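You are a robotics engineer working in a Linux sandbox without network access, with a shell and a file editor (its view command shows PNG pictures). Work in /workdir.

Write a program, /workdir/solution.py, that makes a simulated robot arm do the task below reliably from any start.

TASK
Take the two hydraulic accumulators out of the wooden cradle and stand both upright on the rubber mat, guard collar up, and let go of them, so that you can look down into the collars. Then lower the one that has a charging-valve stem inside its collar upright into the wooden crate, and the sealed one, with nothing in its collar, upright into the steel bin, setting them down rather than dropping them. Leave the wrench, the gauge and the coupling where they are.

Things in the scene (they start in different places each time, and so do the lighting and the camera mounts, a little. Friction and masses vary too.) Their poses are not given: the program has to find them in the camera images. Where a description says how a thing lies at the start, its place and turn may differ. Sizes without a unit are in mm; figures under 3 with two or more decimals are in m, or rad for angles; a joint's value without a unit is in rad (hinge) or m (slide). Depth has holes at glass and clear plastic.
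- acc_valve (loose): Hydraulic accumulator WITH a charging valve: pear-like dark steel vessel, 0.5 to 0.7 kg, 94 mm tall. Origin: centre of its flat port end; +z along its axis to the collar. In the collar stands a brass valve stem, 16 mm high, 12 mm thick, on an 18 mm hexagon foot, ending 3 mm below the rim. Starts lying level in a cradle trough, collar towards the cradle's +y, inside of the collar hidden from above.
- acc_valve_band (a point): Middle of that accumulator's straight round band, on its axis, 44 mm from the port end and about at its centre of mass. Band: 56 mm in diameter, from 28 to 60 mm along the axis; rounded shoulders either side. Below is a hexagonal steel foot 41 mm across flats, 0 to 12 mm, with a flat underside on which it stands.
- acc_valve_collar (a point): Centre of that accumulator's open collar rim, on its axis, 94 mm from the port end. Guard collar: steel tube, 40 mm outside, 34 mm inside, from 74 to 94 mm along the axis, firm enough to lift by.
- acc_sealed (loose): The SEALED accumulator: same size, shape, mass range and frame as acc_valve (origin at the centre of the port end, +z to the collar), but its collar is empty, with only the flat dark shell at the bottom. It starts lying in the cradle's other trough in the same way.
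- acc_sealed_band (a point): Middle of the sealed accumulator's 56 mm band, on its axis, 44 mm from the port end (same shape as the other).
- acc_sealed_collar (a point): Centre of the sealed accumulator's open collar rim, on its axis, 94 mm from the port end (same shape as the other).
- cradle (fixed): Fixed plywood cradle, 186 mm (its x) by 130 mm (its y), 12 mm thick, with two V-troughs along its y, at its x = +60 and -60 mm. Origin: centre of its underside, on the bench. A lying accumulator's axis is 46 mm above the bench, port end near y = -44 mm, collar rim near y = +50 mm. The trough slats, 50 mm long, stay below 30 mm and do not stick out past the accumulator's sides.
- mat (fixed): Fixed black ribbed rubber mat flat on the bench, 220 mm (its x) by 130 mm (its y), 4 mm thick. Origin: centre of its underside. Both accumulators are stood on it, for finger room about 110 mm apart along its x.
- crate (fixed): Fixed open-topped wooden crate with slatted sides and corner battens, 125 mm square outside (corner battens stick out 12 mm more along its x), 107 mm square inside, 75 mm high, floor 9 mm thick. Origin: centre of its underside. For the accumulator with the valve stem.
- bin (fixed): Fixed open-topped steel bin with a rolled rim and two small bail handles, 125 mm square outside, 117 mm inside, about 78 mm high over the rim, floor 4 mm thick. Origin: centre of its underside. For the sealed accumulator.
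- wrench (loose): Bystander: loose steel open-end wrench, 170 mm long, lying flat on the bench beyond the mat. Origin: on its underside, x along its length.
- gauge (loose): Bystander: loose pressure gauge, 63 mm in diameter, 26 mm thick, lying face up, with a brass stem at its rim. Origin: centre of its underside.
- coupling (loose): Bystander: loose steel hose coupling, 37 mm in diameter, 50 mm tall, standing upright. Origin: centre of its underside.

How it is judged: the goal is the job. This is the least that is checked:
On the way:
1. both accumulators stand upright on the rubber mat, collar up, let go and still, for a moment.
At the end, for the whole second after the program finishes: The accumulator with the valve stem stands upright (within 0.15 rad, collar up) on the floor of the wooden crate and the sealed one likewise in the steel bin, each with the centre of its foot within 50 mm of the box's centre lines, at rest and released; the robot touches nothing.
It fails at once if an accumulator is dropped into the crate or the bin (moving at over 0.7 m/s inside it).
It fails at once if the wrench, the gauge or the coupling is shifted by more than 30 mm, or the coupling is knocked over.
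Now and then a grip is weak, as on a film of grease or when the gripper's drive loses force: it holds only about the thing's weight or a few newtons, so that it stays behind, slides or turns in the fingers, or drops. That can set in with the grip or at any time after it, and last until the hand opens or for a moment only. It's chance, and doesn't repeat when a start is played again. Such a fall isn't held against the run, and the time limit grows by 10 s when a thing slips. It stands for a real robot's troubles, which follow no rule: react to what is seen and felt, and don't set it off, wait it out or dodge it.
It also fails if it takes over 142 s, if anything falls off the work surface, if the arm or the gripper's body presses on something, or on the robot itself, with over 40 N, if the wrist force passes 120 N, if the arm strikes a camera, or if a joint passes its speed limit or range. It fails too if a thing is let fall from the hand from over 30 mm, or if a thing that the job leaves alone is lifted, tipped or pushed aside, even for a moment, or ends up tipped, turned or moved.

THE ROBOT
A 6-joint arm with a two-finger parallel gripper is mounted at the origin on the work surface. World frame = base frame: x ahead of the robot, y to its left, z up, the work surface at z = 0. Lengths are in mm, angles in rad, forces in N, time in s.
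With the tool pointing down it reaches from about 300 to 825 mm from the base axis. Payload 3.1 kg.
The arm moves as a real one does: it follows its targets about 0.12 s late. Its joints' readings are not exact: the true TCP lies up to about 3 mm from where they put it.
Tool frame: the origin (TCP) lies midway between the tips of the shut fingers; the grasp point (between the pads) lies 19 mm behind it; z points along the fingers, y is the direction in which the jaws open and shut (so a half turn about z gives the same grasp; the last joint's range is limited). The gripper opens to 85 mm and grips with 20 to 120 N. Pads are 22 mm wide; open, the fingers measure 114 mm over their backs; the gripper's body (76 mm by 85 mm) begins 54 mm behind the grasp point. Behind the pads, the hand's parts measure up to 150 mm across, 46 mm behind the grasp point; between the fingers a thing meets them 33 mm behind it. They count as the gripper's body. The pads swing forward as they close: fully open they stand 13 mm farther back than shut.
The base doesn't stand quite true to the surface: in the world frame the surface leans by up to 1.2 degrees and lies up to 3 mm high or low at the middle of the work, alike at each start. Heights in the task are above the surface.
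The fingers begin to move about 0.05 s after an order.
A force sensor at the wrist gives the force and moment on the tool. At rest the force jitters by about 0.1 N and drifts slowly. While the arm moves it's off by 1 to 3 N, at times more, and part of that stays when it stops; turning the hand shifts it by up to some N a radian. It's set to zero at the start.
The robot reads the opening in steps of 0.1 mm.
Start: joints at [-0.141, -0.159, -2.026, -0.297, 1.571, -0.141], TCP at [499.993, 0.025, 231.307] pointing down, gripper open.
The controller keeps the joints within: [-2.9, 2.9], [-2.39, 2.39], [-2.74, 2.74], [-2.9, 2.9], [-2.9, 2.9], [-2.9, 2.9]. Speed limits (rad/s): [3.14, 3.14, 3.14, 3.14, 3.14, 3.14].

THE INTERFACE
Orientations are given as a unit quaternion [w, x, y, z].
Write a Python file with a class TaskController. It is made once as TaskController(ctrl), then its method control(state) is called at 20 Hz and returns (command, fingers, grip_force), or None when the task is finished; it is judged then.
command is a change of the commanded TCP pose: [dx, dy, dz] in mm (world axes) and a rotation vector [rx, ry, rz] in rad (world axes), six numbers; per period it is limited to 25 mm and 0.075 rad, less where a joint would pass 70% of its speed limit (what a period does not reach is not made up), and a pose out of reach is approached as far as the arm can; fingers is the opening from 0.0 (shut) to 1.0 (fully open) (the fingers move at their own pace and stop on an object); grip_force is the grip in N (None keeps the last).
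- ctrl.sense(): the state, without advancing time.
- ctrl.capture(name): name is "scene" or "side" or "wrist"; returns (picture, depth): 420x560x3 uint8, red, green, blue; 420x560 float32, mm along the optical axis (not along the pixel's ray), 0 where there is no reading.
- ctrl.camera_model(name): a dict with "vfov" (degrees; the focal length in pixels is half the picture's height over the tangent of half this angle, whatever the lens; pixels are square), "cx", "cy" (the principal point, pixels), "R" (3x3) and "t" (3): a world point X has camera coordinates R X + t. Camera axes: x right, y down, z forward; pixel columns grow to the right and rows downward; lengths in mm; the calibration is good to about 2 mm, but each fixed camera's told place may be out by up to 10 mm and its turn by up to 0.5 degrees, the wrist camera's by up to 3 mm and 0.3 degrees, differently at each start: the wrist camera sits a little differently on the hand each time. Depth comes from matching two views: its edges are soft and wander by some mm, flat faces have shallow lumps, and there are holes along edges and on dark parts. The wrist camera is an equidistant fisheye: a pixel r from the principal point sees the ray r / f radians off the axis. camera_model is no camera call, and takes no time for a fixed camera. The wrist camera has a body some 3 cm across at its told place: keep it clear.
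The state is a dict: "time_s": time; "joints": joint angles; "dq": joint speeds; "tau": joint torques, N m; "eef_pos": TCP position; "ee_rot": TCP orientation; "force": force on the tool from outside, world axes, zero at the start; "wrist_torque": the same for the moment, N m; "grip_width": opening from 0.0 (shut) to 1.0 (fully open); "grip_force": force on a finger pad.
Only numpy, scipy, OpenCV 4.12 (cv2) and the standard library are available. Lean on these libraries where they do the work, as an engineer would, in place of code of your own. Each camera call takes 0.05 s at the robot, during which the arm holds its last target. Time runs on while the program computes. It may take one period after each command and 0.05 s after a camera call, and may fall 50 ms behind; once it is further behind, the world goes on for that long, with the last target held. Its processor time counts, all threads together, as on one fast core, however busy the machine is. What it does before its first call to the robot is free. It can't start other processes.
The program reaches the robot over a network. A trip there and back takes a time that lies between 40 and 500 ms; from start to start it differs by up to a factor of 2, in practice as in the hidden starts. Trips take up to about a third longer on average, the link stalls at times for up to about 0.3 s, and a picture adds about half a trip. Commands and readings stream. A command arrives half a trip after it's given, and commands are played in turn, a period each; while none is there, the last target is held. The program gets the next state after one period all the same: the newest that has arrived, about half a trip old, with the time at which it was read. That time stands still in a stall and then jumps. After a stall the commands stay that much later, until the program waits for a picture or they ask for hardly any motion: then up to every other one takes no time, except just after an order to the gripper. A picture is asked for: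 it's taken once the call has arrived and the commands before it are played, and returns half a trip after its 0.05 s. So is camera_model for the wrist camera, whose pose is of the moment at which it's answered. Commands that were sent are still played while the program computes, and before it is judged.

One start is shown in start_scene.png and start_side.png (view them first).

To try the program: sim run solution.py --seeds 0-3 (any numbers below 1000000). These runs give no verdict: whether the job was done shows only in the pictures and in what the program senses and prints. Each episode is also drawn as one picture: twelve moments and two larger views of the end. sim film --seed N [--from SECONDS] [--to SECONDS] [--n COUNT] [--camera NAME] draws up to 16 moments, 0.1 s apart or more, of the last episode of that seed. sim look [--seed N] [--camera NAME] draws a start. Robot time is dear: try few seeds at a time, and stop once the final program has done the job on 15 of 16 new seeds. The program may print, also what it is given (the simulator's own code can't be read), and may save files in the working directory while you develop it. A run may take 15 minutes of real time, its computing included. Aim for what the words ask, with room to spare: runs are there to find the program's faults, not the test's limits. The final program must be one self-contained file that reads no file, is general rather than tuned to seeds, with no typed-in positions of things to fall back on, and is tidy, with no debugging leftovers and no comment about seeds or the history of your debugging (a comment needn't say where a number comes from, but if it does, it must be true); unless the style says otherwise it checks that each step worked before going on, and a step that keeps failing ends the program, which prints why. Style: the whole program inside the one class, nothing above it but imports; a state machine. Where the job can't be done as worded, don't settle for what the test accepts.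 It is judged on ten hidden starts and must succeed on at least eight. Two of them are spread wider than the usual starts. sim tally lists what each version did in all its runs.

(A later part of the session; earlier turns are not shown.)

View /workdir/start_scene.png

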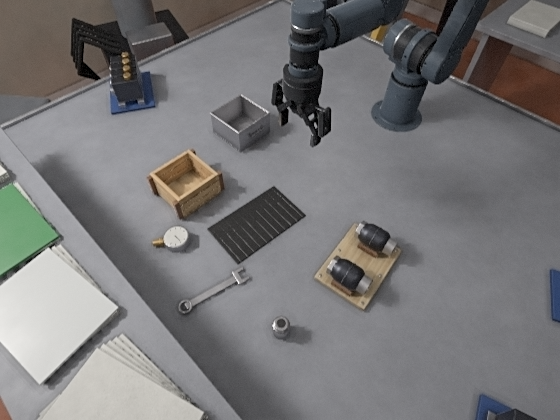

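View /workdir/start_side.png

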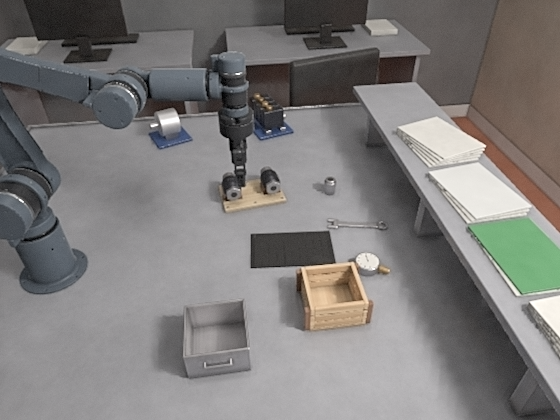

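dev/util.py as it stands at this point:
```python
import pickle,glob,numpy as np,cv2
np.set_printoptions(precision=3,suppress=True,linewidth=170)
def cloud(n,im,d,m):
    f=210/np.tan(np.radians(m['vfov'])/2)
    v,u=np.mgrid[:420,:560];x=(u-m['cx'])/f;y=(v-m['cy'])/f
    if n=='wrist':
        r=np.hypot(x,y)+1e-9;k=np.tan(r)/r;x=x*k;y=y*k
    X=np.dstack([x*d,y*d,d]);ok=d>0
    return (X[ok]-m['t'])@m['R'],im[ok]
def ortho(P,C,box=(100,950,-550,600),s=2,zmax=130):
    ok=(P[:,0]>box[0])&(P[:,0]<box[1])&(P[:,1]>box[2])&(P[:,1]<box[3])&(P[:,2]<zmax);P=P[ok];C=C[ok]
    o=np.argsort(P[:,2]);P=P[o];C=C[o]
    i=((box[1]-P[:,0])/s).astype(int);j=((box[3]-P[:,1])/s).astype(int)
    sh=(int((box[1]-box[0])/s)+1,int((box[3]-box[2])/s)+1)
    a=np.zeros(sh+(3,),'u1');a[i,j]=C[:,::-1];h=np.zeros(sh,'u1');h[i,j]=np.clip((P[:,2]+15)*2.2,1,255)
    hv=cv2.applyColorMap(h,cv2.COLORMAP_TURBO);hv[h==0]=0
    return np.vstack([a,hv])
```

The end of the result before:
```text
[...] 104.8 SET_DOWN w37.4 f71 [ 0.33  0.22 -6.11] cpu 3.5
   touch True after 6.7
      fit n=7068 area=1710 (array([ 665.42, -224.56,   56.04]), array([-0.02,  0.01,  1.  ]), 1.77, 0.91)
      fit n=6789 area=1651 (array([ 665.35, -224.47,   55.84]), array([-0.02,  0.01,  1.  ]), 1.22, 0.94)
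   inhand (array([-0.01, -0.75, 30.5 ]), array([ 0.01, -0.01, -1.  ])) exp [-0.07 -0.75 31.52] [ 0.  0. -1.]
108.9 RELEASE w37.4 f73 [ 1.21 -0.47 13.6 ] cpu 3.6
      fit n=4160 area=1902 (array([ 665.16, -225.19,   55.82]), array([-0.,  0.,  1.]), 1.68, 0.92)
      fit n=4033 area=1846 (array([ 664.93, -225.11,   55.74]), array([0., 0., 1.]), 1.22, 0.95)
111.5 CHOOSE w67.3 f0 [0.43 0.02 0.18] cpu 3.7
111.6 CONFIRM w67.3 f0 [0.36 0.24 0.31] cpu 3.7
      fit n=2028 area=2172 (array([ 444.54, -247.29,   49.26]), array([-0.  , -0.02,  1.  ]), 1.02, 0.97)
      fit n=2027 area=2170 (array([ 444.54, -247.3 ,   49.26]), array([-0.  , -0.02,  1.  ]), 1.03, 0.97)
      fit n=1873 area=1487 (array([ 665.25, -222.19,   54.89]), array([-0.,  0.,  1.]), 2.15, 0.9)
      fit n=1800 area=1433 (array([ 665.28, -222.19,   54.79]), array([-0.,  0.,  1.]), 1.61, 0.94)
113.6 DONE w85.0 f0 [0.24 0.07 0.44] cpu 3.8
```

View /workdir/pics/film_2_1.png

```bash
cd /workdir; cat > dev/show.py <<'E'
import sys
from util import *
log,shots,models,fx=pickle.load(open(glob.glob('data/run_%s*.pkl'%sys.argv[1])[0],'rb'))
t0,t1=float(sys.argv[2]),float(sys.argv[3])
if len(sys.argv)>4:
    for st,ph,p,o in log[::int(sys.argv[4])]:
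        if t0<=st['time_s']<=t1: print('%.2f'%st['time_s'],ph,'cmd',p,'eef',st['eef_pos'],'F',st['force'],'o%.0f w%.1f f%.0f'%(o,st['grip_width']*85,st['grip_force']))
else:
    ims=[]
    for s in shots:
        if t0<=s['st']['time_s']<=t1:
            im=s['im'][...,::-1].copy();cv2.putText(im,'%.1f %s'%(s['st']['time_s'],s['phase']),(5,20),0,.7,(0,0,255),2);ims.append(im)
    while len(ims)%4: ims.append(0*ims[0])
    cv2.imwrite('m.png',cv2.resize(np.vstack([np.hstack(ims[i:i+4]) for i in range(0,len(ims),4)]),None,fx=.8,fy=.8,interpolation=cv2.INTER_AREA))
E
python3 dev/show.py 001 64.9 70 1; python3 dev/show.py 001 18.5 24 1;python3 dev/show.py 001 44 82
```

View /workdir/m.png

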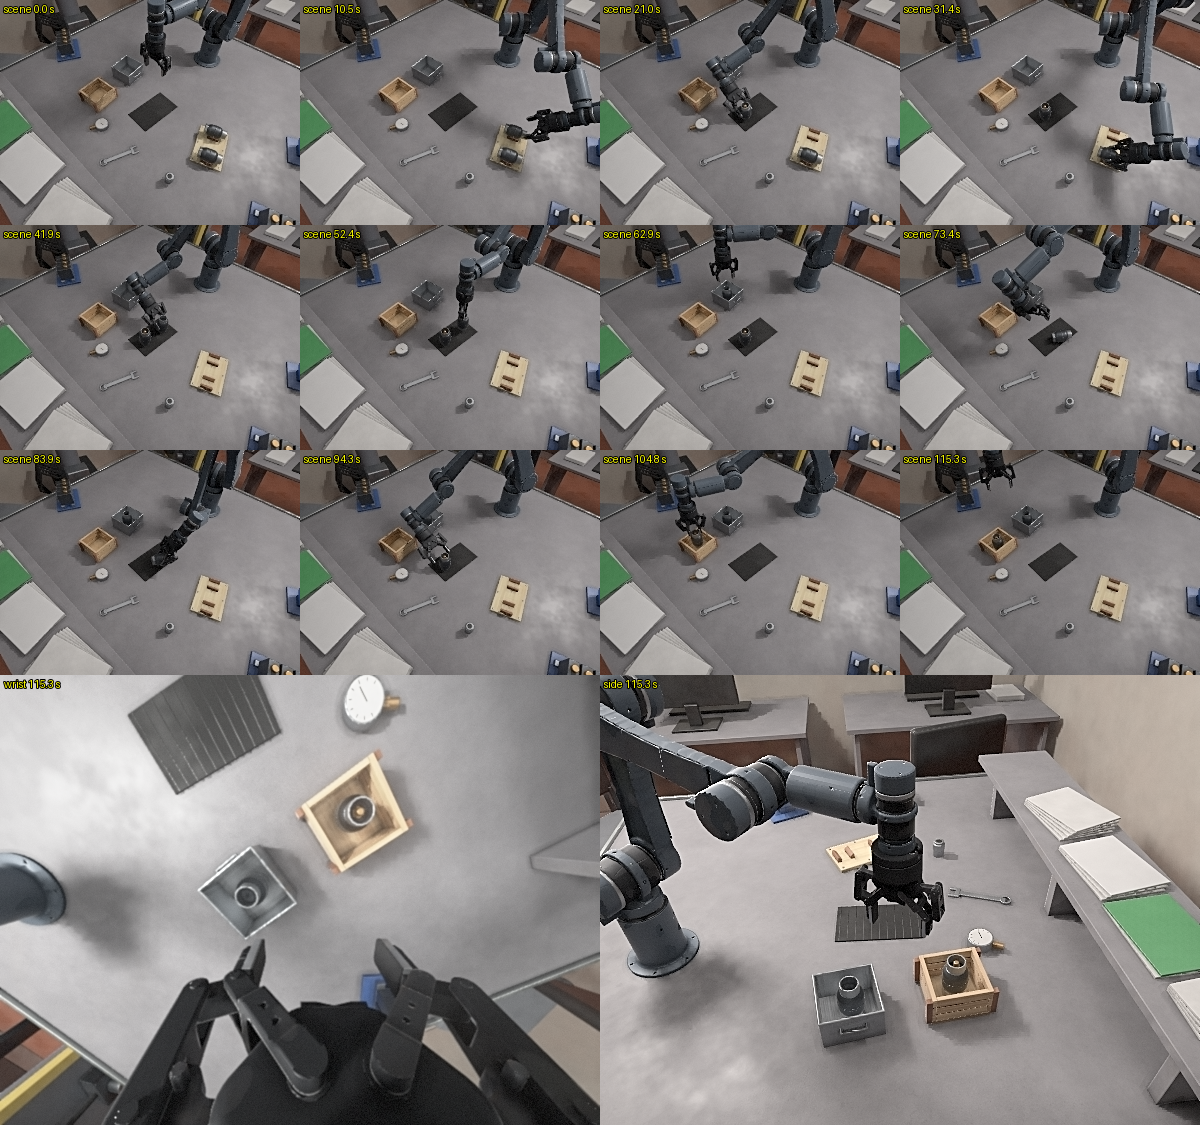

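```text
64.98 GRIP cmd [584.35   25.453 148.708] eef [584.523  26.03  147.789] F [0.226 0.286 0.504] o66 w66.0 f0
65.03 GRIP cmd [584.287  25.267 148.975] eef [584.512  26.037 147.759] F [0.146 0.353 0.546] o66 w66.0 f0
65.08 GRIP cmd [584.288  25.268 148.532] eef [584.514  26.015 147.746] F [0.247 0.203 0.457] o66 w66.0 f0
65.09 GRIP cmd [584.29   25.273 147.214] eef [584.512  26.023 147.747] F [0.178 0.257 0.543] o66 w66.0 f0
65.14 GRIP cmd [584.294  25.282 145.058] eef [584.507  26.038 147.73 ] F [0.149 0.422 0.351] o66 w66.0 f0
65.19 GRIP cmd [584.299  25.293 142.122] eef [584.516  25.954 147.734] F [0.199 0.343 0.456] o66 w66.0 f0
65.24 GRIP cmd [584.306  25.307 138.487] eef [584.528  25.75  147.732] F [0.149 0.419 0.315] o66 w66.0 f0
65.33 GRIP cmd [584.313  25.324 134.251] eef [584.538  25.413 147.713] F [0.298 0.349 0.332] o66 w66.0 f0
65.38 GRIP cmd [584.322  25.342 129.53 ] eef [584.541  25.274 147.715] F [0.201 0.347 0.296] o66 w66.0 f0
65.41 GRIP cmd [584.331  25.361 124.454] eef [584.533  25.183 147.721] F [0.786 0.38  0.681] o66 w66.0 f0
65.46 GRIP cmd [584.34   25.382 119.159] eef [584.317  24.928 147.537] F [0.397 0.403 0.126] o66 w66.0 f0
65.51 GRIP cmd [584.35   25.403 113.792] eef [584.226  24.616 147.529] F [-0.013  0.425  0.228] o66 w66.0 f0
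65.56 GRIP cmd [584.359  25.423 108.497] eef [584.219  24.431 147.563] F [0.259 0.334 0.329] o66 w66.0 f0
65.63 GRIP cmd [584.368  25.443 103.421] eef [584.205  24.332 147.535] F [0.152 0.301 0.355] o66 w66.0 f0
65.68 GRIP cmd [584.377  25.461  98.7  ] eef [584.228  24.315 147.556] F [-0.059  0.519  0.651] o66 w66.0 f0
65.72 GRIP cmd [584.384  25.477  94.464] eef [584.617  24.341 147.284] F [0.145 0.489 0.708] o66 w66.0 f0
65.78 GRIP cmd [584.39   25.491  90.829] eef [585.921  24.333 146.656] F [0.196 0.417 0.731] o66 w66.0 f0
65.83 GRIP cmd [584.396  25.503  87.893] eef [586.936  24.248 145.009] F [0.192 0.488 1.547] o66 w66.0 f0
65.88 GRIP cmd [584.4    25.511  85.737] eef [586.556  24.282 139.896] F [0.257 0.143 0.418] o66 w66.0 f0
65.93 GRIP cmd [584.402  25.516  84.419] eef [585.933  24.321 134.515] F [ 0.548 -0.337 -0.188] o66 w66.0 f0
65.98 GRIP cmd [584.403  25.518  83.976] eef [585.571  24.363 129.098] F [ 0.139 -0.631  0.651] o66 w66.0 f0
66.04 GRIP cmd [584.403  25.518  83.976] eef [585.248  24.378 122.581] F [-0.315 -0.333  0.09 ] o66 w66.0 f0
66.09 GRIP cmd [584.403  25.518  83.976] eef [585.004  24.404 116.932] F [-0.398 -0.093  0.678] o66 w66.0 f0
66.14 GRIP cmd [584.403  25.518  83.976] eef [584.915  24.406 111.517] F [-0.416  0.652  0.408] o66 w66.0 f0
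66.18 GRIP cmd [584.403  25.518  83.976] eef [584.901  24.404 107.198] F [-0.154  0.636 -0.073] o0 w66.0 f0
66.22 GRIP cmd [584.403  25.518  83.976] eef [584.855  24.419 103.834] F [-0.757  0.108  0.113] o0 w66.0 f0
66.27 GRIP cmd [584.403  25.518  83.976] eef [584.722  24.408  99.017] F [-0.145  1.014  0.026] o0 w66.0 f0
66.32 GRIP cmd [584.403  25.518  83.976] eef [584.587  24.428  94.697] F [0.376 0.47  0.913] o0 w66.0 f0
66.37 GRIP cmd [584.403  25.518  83.976] eef [584.494  24.434  91.04 ] F [0.25  0.313 0.41 ] o0 w66.0 f0
66.42 GRIP cmd [584.403  25.518  83.976] eef [584.429  24.435  88.109] F [0.526 0.423 0.409] o0 w66.0 f0
66.47 GRIP cmd [584.403  25.518  83.976] eef [584.378  24.44   85.967] F [0.274 0.445 0.441] o0 w66.0 f0
66.53 GRIP cmd [584.403  25.518  83.976] eef [584.374  24.445  84.558] F [0.196 0.118 0.122] o0 w66.0 f0
66.58 GRIP cmd [584.403  25.518  83.976] eef [584.464  24.449  84.153] F [0.174 0.396 0.565] o0 w66.0 f0
66.62 GRIP cmd [584.403  25.518  83.976] eef [584.596  24.43   84.134] F [0.109 0.4   0.506] o0 w64.7 f0
66.68 GRIP cmd [584.403  25.518  83.976] eef [584.645  24.434  84.143] F [0.147 0.331 0.451] o0 w56.7 f0
66.73 GRIP cmd [584.403  25.518  83.976] eef [584.611  24.434  84.098] F [0.106 0.443 0.414] o0 w49.2 f0
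66.78 GRIP cmd [584.403  25.518  83.976] eef [584.59   24.44   84.065] F [0.553 0.313 0.277] o0 w41.7 f1
66.82 GRIP cmd [584.403  25.518  83.976] eef [585.057  24.4    84.737] F [-0.849  0.37   3.338] o0 w37.5 f71
66.87 GRIP cmd [584.403  25.518  83.976] eef [585.074  24.445  84.701] F [-0.86   0.22   6.609] o0 w37.4 f70
66.92 GRIP cmd [584.403  25.518  83.976] eef [585.064  24.437  84.71 ] F [-1.069  0.054  6.121] o0 w37.4 f70
66.97 GRIP cmd [584.403  25.518  83.976] eef [585.048  24.443  84.715] F [-1.074  0.127  5.777] o0 w37.4 f70
67.03 LIFT cmd [584.403  25.518  84.421] eef [585.079  24.401  84.682] F [1.823 0.074 2.994] o0 w37.4 f70
67.08 LIFT cmd [584.403  25.518  85.722] eef [585.077  24.443  84.673] F [1.853 0.077 2.871] o0 w37.4 f70
67.12 LIFT cmd [584.403  25.518  87.772] eef [584.991  24.423  84.519] F [1.666 0.228 3.963] o0 w38.1 f49
67.16 LIFT cmd [584.403  25.518  90.406] eef [584.962  24.447  84.499] F [1.585 0.259 2.201] o0 w38.3 f45
67.21 LIFT cmd [584.403  25.518  93.41 ] eef [584.952  24.423  84.476] F [1.698 0.172 1.618] o0 w38.4 f44
67.26 LIFT cmd [584.403  25.518  96.541] eef [584.959  24.449  84.487] F [1.71  0.078 1.596] o0 w38.4 f43
67.28 LIFT cmd [584.403  25.518  99.545] eef [584.96   24.434  84.487] F [1.655 0.222 1.768] o0 w38.4 f43
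67.30 LIFT cmd [584.403  25.518 102.179] eef [584.961  24.426  84.485] F [1.599 0.071 1.7  ] o0 w38.4 f43
67.35 LIFT cmd [584.403  25.518 104.23 ] eef [584.965  24.442  84.495] F [1.647 0.12  1.633] o0 w38.4 f43
67.40 LIFT cmd [584.403  25.518 105.53 ] eef [584.956  24.426  84.482] F [1.7   0.139 1.62 ] o0 w38.4 f43
67.53 LIFT cmd [584.403  25.518 105.976] eef [584.961  24.437  84.483] F [1.824 0.188 1.631] o0 w38.4 f43
67.58 LIFT cmd [584.403  25.518 105.976] eef [584.942  24.437  84.468] F [2.077 0.085 2.49 ] o0 w38.4 f43
67.59 LIFT cmd [584.403  25.518 105.976] eef [584.853  24.438  84.455] F [2.517 0.315 2.584] o0 w38.4 f43
67.64 LIFT cmd [584.403  25.518 105.976] eef [583.964  24.484  84.268] F [2.785 0.24  3.381] o0 w38.4 f43
67.69 LIFT cmd [584.403  25.518 105.976] eef [582.527  24.623  84.52 ] F [ 3.786  0.092 -0.152] o0 w38.4 f43
67.74 LIFT cmd [584.403  25.518 105.976] eef [580.805  24.788  85.263] F [ 2.139 -0.205 -1.433] o0 w38.4 f40
67.83 PUT_BACK cmd [584.342  24.244 106.345] eef [580.182  25.081  90.444] F [ 0.131  0.603 -0.357] o0 w38.3 f14
68.56 PUT_BACK cmd [584.339  24.246 107.663] eef [584.224  23.792 105.799] F [-0.775 -0.128  2.921] o0 w0.3 f29
68.61 PUT_BACK cmd [584.336  24.248 109.819] eef [584.226  23.496 105.793] F [-0.467 -0.412  2.062] o0 w0.4 f29
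68.66 PUT_BACK cmd [584.331  24.252 112.755] eef [584.233  23.236 105.784] F [-0.598 -0.33   2.181] o0 w0.4 f29
68.77 PUT_BACK cmd [584.326  24.256 116.39 ] eef [584.247  22.981 105.784] F [-0.451 -0.447  2.025] o0 w0.4 f29
68.82 PUT_BACK cmd [584.319  24.261 120.626] eef [584.245  22.984 105.789] F [-0.537 -0.3    1.943] o0 w0.4 f29
68.84 PUT_BACK cmd [584.312  24.267 125.347] eef [584.245  22.986 105.786] F [-0.563 -0.352  1.861] o0 w0.4 f29
68.86 PUT_BACK cmd [584.304  24.273 130.424] eef [584.242  22.982 105.785] F [-0.579 -0.417  1.948] o0 w0.4 f29
68.91 PUT_BACK cmd [584.295  24.279 135.718] eef [584.24   22.977 105.779] F [-0.538 -0.372  1.882] o0 w0.4 f29
68.96 PUT_BACK cmd [584.287  24.285 141.086] eef [584.243  22.974 105.781] F [-0.59  -0.34   1.917] o0 w0.4 f29
69.04 PUT_BACK cmd [584.279  24.292 146.38 ] eef [584.2    22.961 105.849] F [-0.053 -0.319  0.339] o0 w0.4 f28
69.09 PUT_BACK cmd [584.271  24.298 151.457] eef [583.683  23.018 105.953] F [ 0.315 -0.258 -2.424] o0 w0.3 f28
69.14 PUT_BACK cmd [584.263  24.303 156.178] eef [583.007  23.151 106.286] F [ 0.787  0.071 -5.792] o0 w0.3 f25
69.22 PUT_BACK cmd [584.257  24.308 160.414] eef [582.31   23.525 108.355] F [ 0.379  0.589 -7.019] o0 w0.3 f24
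69.27 PUT_BACK cmd [584.251  24.313 164.049] eef [582.537  24.382 111.792] F [-0.227  0.728 -7.03 ] o0 w0.3 f24
69.32 PUT_BACK cmd [584.246  24.316 166.985] eef [583.352  24.984 116.115] F [-0.947  0.034 -5.258] o0 w0.3 f23
69.35 PUT_BACK cmd [584.243  24.319 169.141] eef [583.644  25.296 118.632] F [-1.503  0.112 -4.787] o0 w0.3 f22
69.40 PUT_BACK cmd [584.241  24.32  170.459] eef [583.44   25.145 122.181] F [-0.741  0.031 -6.622] o0 w0.3 f22
69.45 PUT_BACK cmd [584.24   24.321 170.902] eef [583.379  24.429 126.675] F [-0.243 -0.196 -6.874] o0 w0.3 f22
69.49 CHOOSE cmd [584.24   24.321 170.902] eef [583.677  24.299 131.248] F [-0.669  0.183 -7.004] o0 w0.3 f24
69.54 LOCATE cmd [584.356  23.989 170.902] eef [584.184  24.246 137.209] F [ 0.251  1.156 -5.792] o85 w0.3 f25
69.59 LOCATE cmd [585.278  21.326 170.902] eef [584.537  24.312 143.058] F [ 0.357 -0.205 -5.57 ] o85 w0.3 f25
69.65 LOCATE cmd [587.004  16.219 170.902] eef [584.636  24.359 149.281] F [ 0.676  0.753 -5.235] o85 w0.3 f25
69.70 LOCATE cmd [589.312   9.126 170.902] eef [584.555  24.48  154.031] F [ 0.612  0.463 -5.689] o85 w0.3 f25
69.75 LOCATE cmd [591.922   0.698 170.902] eef [584.38   24.604 158.232] F [-0.066  0.706 -5.512] o85 w0.3 f24
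69.79 LOCATE cmd [594.543  -8.272 170.902] eef [584.281  24.659 161.362] F [-0.675  1.311 -5.542] o85 w0.3 f23
69.84 LOCATE cmd [596.921 -16.917 170.902] eef [584.243  24.755 164.651] F [-0.756  1.083 -5.902] o85 w0.3 f22
69.89 LOCATE cmd [598.857 -24.379 170.902] eef [584.295  24.681 167.342] F [-0.893  0.447 -5.525] o85 w0.3 f23
69.94 LOCATE cmd [600.223 -29.904 170.167] eef [584.365  24.717 169.25 ] F [-0.078  0.809 -5.043] o85 w0.3 f23
18.86 SET_DOWN cmd [583.224  37.137  63.522] eef [583.05   37.318  64.989] F [ 0.218  0.115 -5.815] o0 w53.7 f78
18.91 SET_DOWN cmd [583.222  37.078  61.653] eef [583.003  37.312  64.936] F [ 0.15   0.025 -6.106] o0 w53.7 f78
18.96 SET_DOWN cmd [583.219  37.004  59.299] eef [583.018  37.326  64.956] F [ 0.22   0.099 -6.059] o0 w53.7 f78
19.01 SET_DOWN cmd [583.216  36.922  56.689] eef [583.032  37.316  64.97 ] F [ 0.16   0.052 -5.875] o0 w53.7 f78
19.06 SET_DOWN cmd [583.213  36.84   54.08 ] eef [583.002  37.323  64.933] F [ 0.085  0.143 -6.125] o0 w53.7 f78
19.09 SET_DOWN cmd [583.21   36.766  51.726] eef [583.015  37.334  64.948] F [ 0.151  0.079 -6.033] o0 w53.7 f78
19.14 SET_DOWN cmd [583.208  36.708  49.857] eef [583.026  37.315  64.967] F [ 0.25  -0.007 -5.919] o0 w53.7 f78
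19.19 SET_DOWN cmd [583.207  36.67   48.658] eef [583.     37.332  64.933] F [ 0.133  0.108 -6.064] o0 w53.7 f78
19.24 SET_DOWN cmd [583.206  36.657  48.244] eef [583.045  37.332  64.92 ] F [ 0.387  0.161 -5.629] o0 w53.7 f78
19.30 SET_DOWN cmd [583.206  36.657  48.244] eef [583.095  37.401  64.468] F [ 0.099 -0.104 -6.272] o0 w53.7 f78
19.35 SET_DOWN cmd [583.206  36.657  48.244] eef [583.288  37.42   63.707] F [ 0.122  0.183 -5.796] o0 w53.7 f78
19.40 SET_DOWN cmd [583.206  36.657  48.244] eef [583.266  37.431  62.548] F [ 0.725 -0.234 -6.264] o0 w53.7 f78
19.43 SET_DOWN cmd [583.206  36.657  48.244] eef [582.992  37.494  61.842] F [ 0.005  0.03  -6.331] o0 w53.7 f78
19.48 SET_DOWN cmd [583.206  36.657  48.244] eef [582.927  37.616  61.158] F [-0.415 -0.063 -5.958] o0 w53.7 f78
19.53 SET_DOWN cmd [583.206  36.657  48.244] eef [583.349  37.659  60.236] F [ 0.446 -0.277 -5.278] o0 w53.7 f78
19.57 SET_DOWN cmd [583.206  36.657  48.244] eef [583.435  37.741  59.02 ] F [ 0.418  0.041 -5.511] o0 w53.7 f78
19.62 SET_DOWN cmd [583.206  36.657  48.244] eef [583.252  37.92   56.544] F [-0.328  0.253 -5.686] o0 w53.7 f78
19.67 SET_DOWN cmd [583.206  36.657  48.244] eef [583.024  38.089  53.929] F [-0.721  0.026 -5.997] o0 w53.7 f78
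19.71 SET_DOWN cmd [583.206  36.657  48.244] eef [582.946  38.171  52.012] F [-0.27  -0.249 -6.03 ] o0 w53.7 f78
19.72 SET_DOWN cmd [583.206  36.657  48.244] eef [582.938  38.182  51.675] F [-0.232  0.082 -6.091] o0 w53.7 f78
19.77 SET_DOWN cmd [583.206  36.657  48.244] eef [582.923  38.19   49.941] F [ 0.405 -0.126 -6.39 ] o0 w53.7 f78
19.82 SET_DOWN cmd [583.206  36.657  48.244] eef [582.946  38.16   48.87 ] F [ 0.347 -0.04  -6.366] o0 w53.7 f78
19.87 SET_DOWN cmd [583.206  36.657  48.244] eef [583.026  38.163  48.423] F [ 0.153  0.161 -6.312] o0 w53.7 f78
19.95 SET_DOWN cmd [583.206  36.657  47.944] eef [583.21   38.086  48.39 ] F [ 0.169  0.141 -5.939] o0 w53.7 f78
20.00 SET_DOWN cmd [583.206  36.657  47.644] eef [583.153  38.012  48.294] F [ 0.007  0.003 -6.101] o0 w53.7 f78
20.07 SET_DOWN cmd [583.206  36.657  47.344] eef [583.085  37.952  48.203] F [-0.107  0.117 -6.032] o0 w53.7 f78
20.12 SET_DOWN cmd [583.206  36.657  47.044] eef [583.087  37.936  48.203] F [ 0.011  0.239 -5.882] o0 w53.7 f78
20.18 SET_DOWN cmd [583.206  36.657  46.744] eef [583.044  37.914  48.146] F [ 0.02   0.306 -5.918] o0 w53.7 f78
20.18 SET_DOWN cmd [583.206  36.657  46.444] eef [583.035  37.913  48.133] F [ 0.052  0.171 -6.042] o0 w53.7 f78
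20.23 SET_DOWN cmd [583.206  36.657  46.144] eef [583.04   37.889  48.135] F [ 0.156  0.311 -5.881] o0 w53.7 f78
20.27 SET_DOWN cmd [583.206  36.657  45.844] eef [583.032  37.886  48.126] F [ 0.145  0.333 -5.913] o0 w53.7 f78
20.32 SET_DOWN cmd [583.206  36.657  45.544] eef [583.002  37.874  48.084] F [ 0.072  0.212 -6.025] o0 w53.7 f78
20.38 SET_DOWN cmd [583.206  36.657  45.244] eef [583.011  37.861  48.103] F [ 0.097  0.084 -5.954] o0 w53.7 f78
20.43 SET_DOWN cmd [583.206  36.657  44.944] eef [583.009  37.854  48.097] F [ 0.268  0.286 -6.101] o0 w53.7 f78
20.48 SET_DOWN cmd [583.206  36.657  44.644] eef [582.989  37.847  48.07 ] F [ 0.1    0.254 -6.115] o0 w53.7 f78
20.59 SET_DOWN cmd [583.206  36.657  44.344] eef [583.075  37.816  47.624] F [ 0.05  -0.058 -5.952] o0 w53.7 f78
20.64 SET_DOWN cmd [583.206  36.657  44.044] eef [583.111  37.812  47.34 ] F [ 0.025  0.2   -5.975] o0 w53.7 f78
20.71 SET_DOWN cmd [583.206  36.657  43.744] eef [583.176  37.787  46.984] F [ 0.257  0.106 -5.845] o0 w53.7 f78
20.76 SET_DOWN cmd [583.206  36.657  43.444] eef [583.209  37.772  46.704] F [ 0.028  0.077 -5.872] o0 w53.7 f78
20.81 SET_DOWN cmd [583.206  36.657  43.144] eef [583.258  37.76   46.45 ] F [-0.001  0.028 -5.834] o0 w53.7 f78
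20.85 SET_DOWN cmd [583.206  36.657  42.844] eef [583.302  37.73   46.232] F [ 0.023  0.025 -5.935] o0 w53.7 f78
20.90 SET_DOWN cmd [583.206  36.657  42.544] eef [583.345  37.726  45.977] F [ 0.413 -0.396 -5.943] o0 w53.7 f78
20.95 SET_DOWN cmd [583.206  36.657  42.244] eef [583.123  37.808  45.513] F [ 0.121  0.037 -5.971] o0 w53.7 f78
21.00 SET_DOWN cmd [583.206  36.657  41.944] eef [582.901  37.901  44.995] F [-0.006  0.455 -6.01 ] o0 w53.7 f78
21.05 SET_DOWN cmd [583.206  36.657  41.644] eef [582.888  37.923  44.685] F [ 0.113  0.202 -5.972] o0 w53.7 f78
21.10 SET_DOWN cmd [583.206  36.657  41.344] eef [582.951  37.894  44.455] F [ 0.235  0.146 -5.869] o0 w53.7 f78
21.12 SET_DOWN cmd [583.206  36.657  41.044] eef [582.96   37.888  44.38 ] F [ 0.251  0.2   -5.976] o0 w53.7 f78
21.17 SET_DOWN cmd [583.206  36.657  40.744] eef [582.941  37.896  44.199] F [ 0.078  0.205 -6.07 ] o0 w53.7 f78
21.22 SET_DOWN cmd [583.206  36.657  40.444] eef [582.99   37.897  44.086] F [ 0.167  0.175 -5.905] o0 w53.7 f78
21.27 SET_DOWN cmd [583.206  36.657  40.144] eef [583.039  37.869  43.902] F [ 0.345  0.243 -5.995] o0 w53.7 f78
21.32 SET_DOWN cmd [583.206  36.657  39.844] eef [583.03   37.88   43.576] F [ 0.158  0.219 -5.978] o0 w53.7 f78
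21.38 SET_DOWN cmd [583.206  36.657  39.544] eef [583.01   37.891  43.268] F [ 0.018  0.017 -5.959] o0 w53.7 f78
21.43 SET_DOWN cmd [583.206  36.657  39.244] eef [583.002  37.882  42.957] F [ 0.205  0.18  -5.808] o0 w53.7 f78
21.49 SET_DOWN cmd [583.206  36.657  38.944] eef [582.942  37.817  42.472] F [-0.055  0.178 -6.024] o0 w53.7 f78
21.54 SET_DOWN cmd [583.206  36.657  38.644] eef [582.926  37.821  42.153] F [ 0.075  0.359 -5.864] o0 w53.7 f78
21.59 SET_DOWN cmd [583.206  36.657  38.344] eef [582.931  37.822  41.854] F [ 0.144  0.244 -5.826] o0 w53.7 f78
21.62 SET_DOWN cmd [583.206  36.657  38.044] eef [582.939  37.817  41.669] F [ 0.102  0.09  -5.974] o0 w53.7 f78
21.68 SET_DOWN cmd [583.206  36.657  37.744] eef [582.943  37.793  41.365] F [ 0.15   0.291 -5.835] o0 w53.7 f78
21.73 SET_DOWN cmd [583.206  36.657  37.444] eef [582.988  37.761  41.2  ] F [-1.895  0.242 -2.944] o0 w53.7 f78
21.78 SET_DOWN cmd [583.206  36.657  37.144] eef [583.208  37.763  41.157] F [-2.085  0.152 -1.563] o0 w53.7 f78
21.83 SET_DOWN cmd [583.206  36.657  36.844] eef [583.383  37.751  41.129] F [-2.571  0.181  0.065] o0 w53.7 f78
21.88 SET_DOWN cmd [583.206  36.657  38.208] eef [583.511  37.766  41.082] F [-4.296  0.146  2.279] o0 w53.7 f78
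21.97 SET_DOWN cmd [583.206  36.657  39.573] eef [583.823  37.791  41.054] F [-6.005  0.05   6.021] o0 w53.7 f79
22.02 SET_DOWN cmd [583.206  36.657  40.937] eef [583.96   37.819  41.025] F [-7.769 -0.113  8.337] o0 w53.7 f79
22.06 SET_DOWN cmd [583.206  36.657  40.937] eef [584.099  37.813  41.001] F [-8.242 -0.089  9.808] o0 w53.7 f79
22.06 SET_DOWN cmd [583.206  36.657  40.937] eef [584.099  37.813  41.001] F [-8.242 -0.089  9.808] o0 w53.7 f79
22.11 SET_DOWN cmd [583.206  36.657  40.937] eef [584.253  37.832  40.98 ] F [-8.924  0.036 11.343] o0 w53.8 f79
22.16 SET_DOWN cmd [583.206  36.657  40.937] eef [584.396  37.838  40.944] F [-9.855 -0.092 12.983] o0 w53.8 f79
22.21 SET_DOWN cmd [583.206  36.657  40.937] eef [584.567  37.85   40.932] F [-10.453  -0.271  14.138] o0 w53.8 f79
22.31 RELEASE cmd [583.206  36.657  40.937] eef [585.002  37.91   40.925] F [-10.699  -0.921  14.913] o84 w53.8 f79
22.98 RELEASE cmd [583.206  36.657  40.937] eef [585.459  37.933  41.011] F [-4.343 -0.621 10.3  ] o84 w53.8 f79
23.05 RELEASE cmd [583.206  36.657  40.937] eef [585.456  37.93   41.007] F [-4.409 -0.492 10.215] o84 w53.8 f79
23.10 RELEASE cmd [583.206  36.657  40.937] eef [585.458  37.934  41.013] F [-4.432 -0.6   10.236] o84 w53.8 f79
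23.15 RELEASE cmd [583.206  36.657  40.937] eef [585.458  37.936  41.008] F [-4.516 -0.611 10.334] o84 w53.8 f79
23.18 RELEASE cmd [583.206  36.657  40.937] eef [585.457  37.93   41.006] F [-4.441 -0.633 10.256] o84 w53.8 f79
23.23 RELEASE cmd [583.206  36.657  40.937] eef [585.459  37.927  41.011] F [-4.359 -0.611 10.334] o84 w53.8 f79
23.28 RELEASE cmd [583.206  36.657  40.937] eef [585.457  37.93   41.009] F [-4.506 -0.487 10.322] o84 w53.8 f79
23.34 RELEASE cmd [583.206  36.657  40.937] eef [585.458  37.934  41.011] F [-4.497 -0.607 10.269] o84 w53.8 f79
23.39 RELEASE cmd [583.206  36.657  40.937] eef [584.616  37.662  39.684] F [2.808 2.28  4.11 ] o84 w57.2 f0
23.44 RELEASE cmd [583.206  36.657  40.937] eef [583.369  38.374  38.43 ] F [1.798 2.305 1.592] o84 w64.4 f0
23.50 RELEASE cmd [583.206  36.657  40.937] eef [583.673  38.895  39.048] F [ 0.559 -0.62   0.417] o84 w72.4 f0
23.55 RELEASE cmd [583.206  36.657  40.937] eef [582.921  39.612  38.439] F [-0.362  0.229 -0.487] o84 w79.0 f0
23.60 RELEASE cmd [583.203  36.317  41.221] eef [582.865  40.056  38.629] F [0.113 0.071 0.184] o84 w83.5 f0
23.64 RELEASE cmd [583.193  35.305  42.065] eef [582.968  40.158  39.115] F [-0.039  0.673  0.2  ] o84 w83.8 f0
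23.69 RELEASE cmd [583.177  33.65   43.446] eef [583.034  39.473  39.492] F [0.206 0.154 0.044] o84 w83.8 f0
23.74 RELEASE cmd [583.155  31.396  45.327] eef [583.101  38.905  39.832] F [ 0.056 -0.077  0.11 ] o84 w83.8 f0
23.78 RELEASE cmd [583.127  28.604  47.656] eef [583.152  38.597  40.087] F [0.232 0.123 0.277] o84 w83.8 f0
23.80 RELEASE cmd [583.096  25.352  50.37 ] eef [583.167  38.469  40.175] F [0.246 0.011 0.186] o84 w83.8 f0
23.85 RELEASE cmd [583.06   21.728  53.395] eef [583.216  38.089  40.395] F [ 0.201 -0.02   0.207] o84 w83.8 f0
23.90 RELEASE cmd [583.022  17.83   56.648] eef [583.252  37.825  40.577] F [0.123 0.092 0.284] o84 w83.8 f0
23.93 RELEASE cmd [582.982  13.765  60.04 ] eef [583.268  37.685  40.661] F [0.205 0.123 0.048] o84 w83.8 f0
23.93 RELEASE cmd [582.942   9.644  63.479] eef [583.268  37.685  40.661] F [0.205 0.123 0.048] o84 w83.8 f0
23.98 RELEASE cmd [582.902   5.579  66.871] eef [583.277  37.524  40.752] F [0.273 0.421 0.156] o84 w83.8 f0
```

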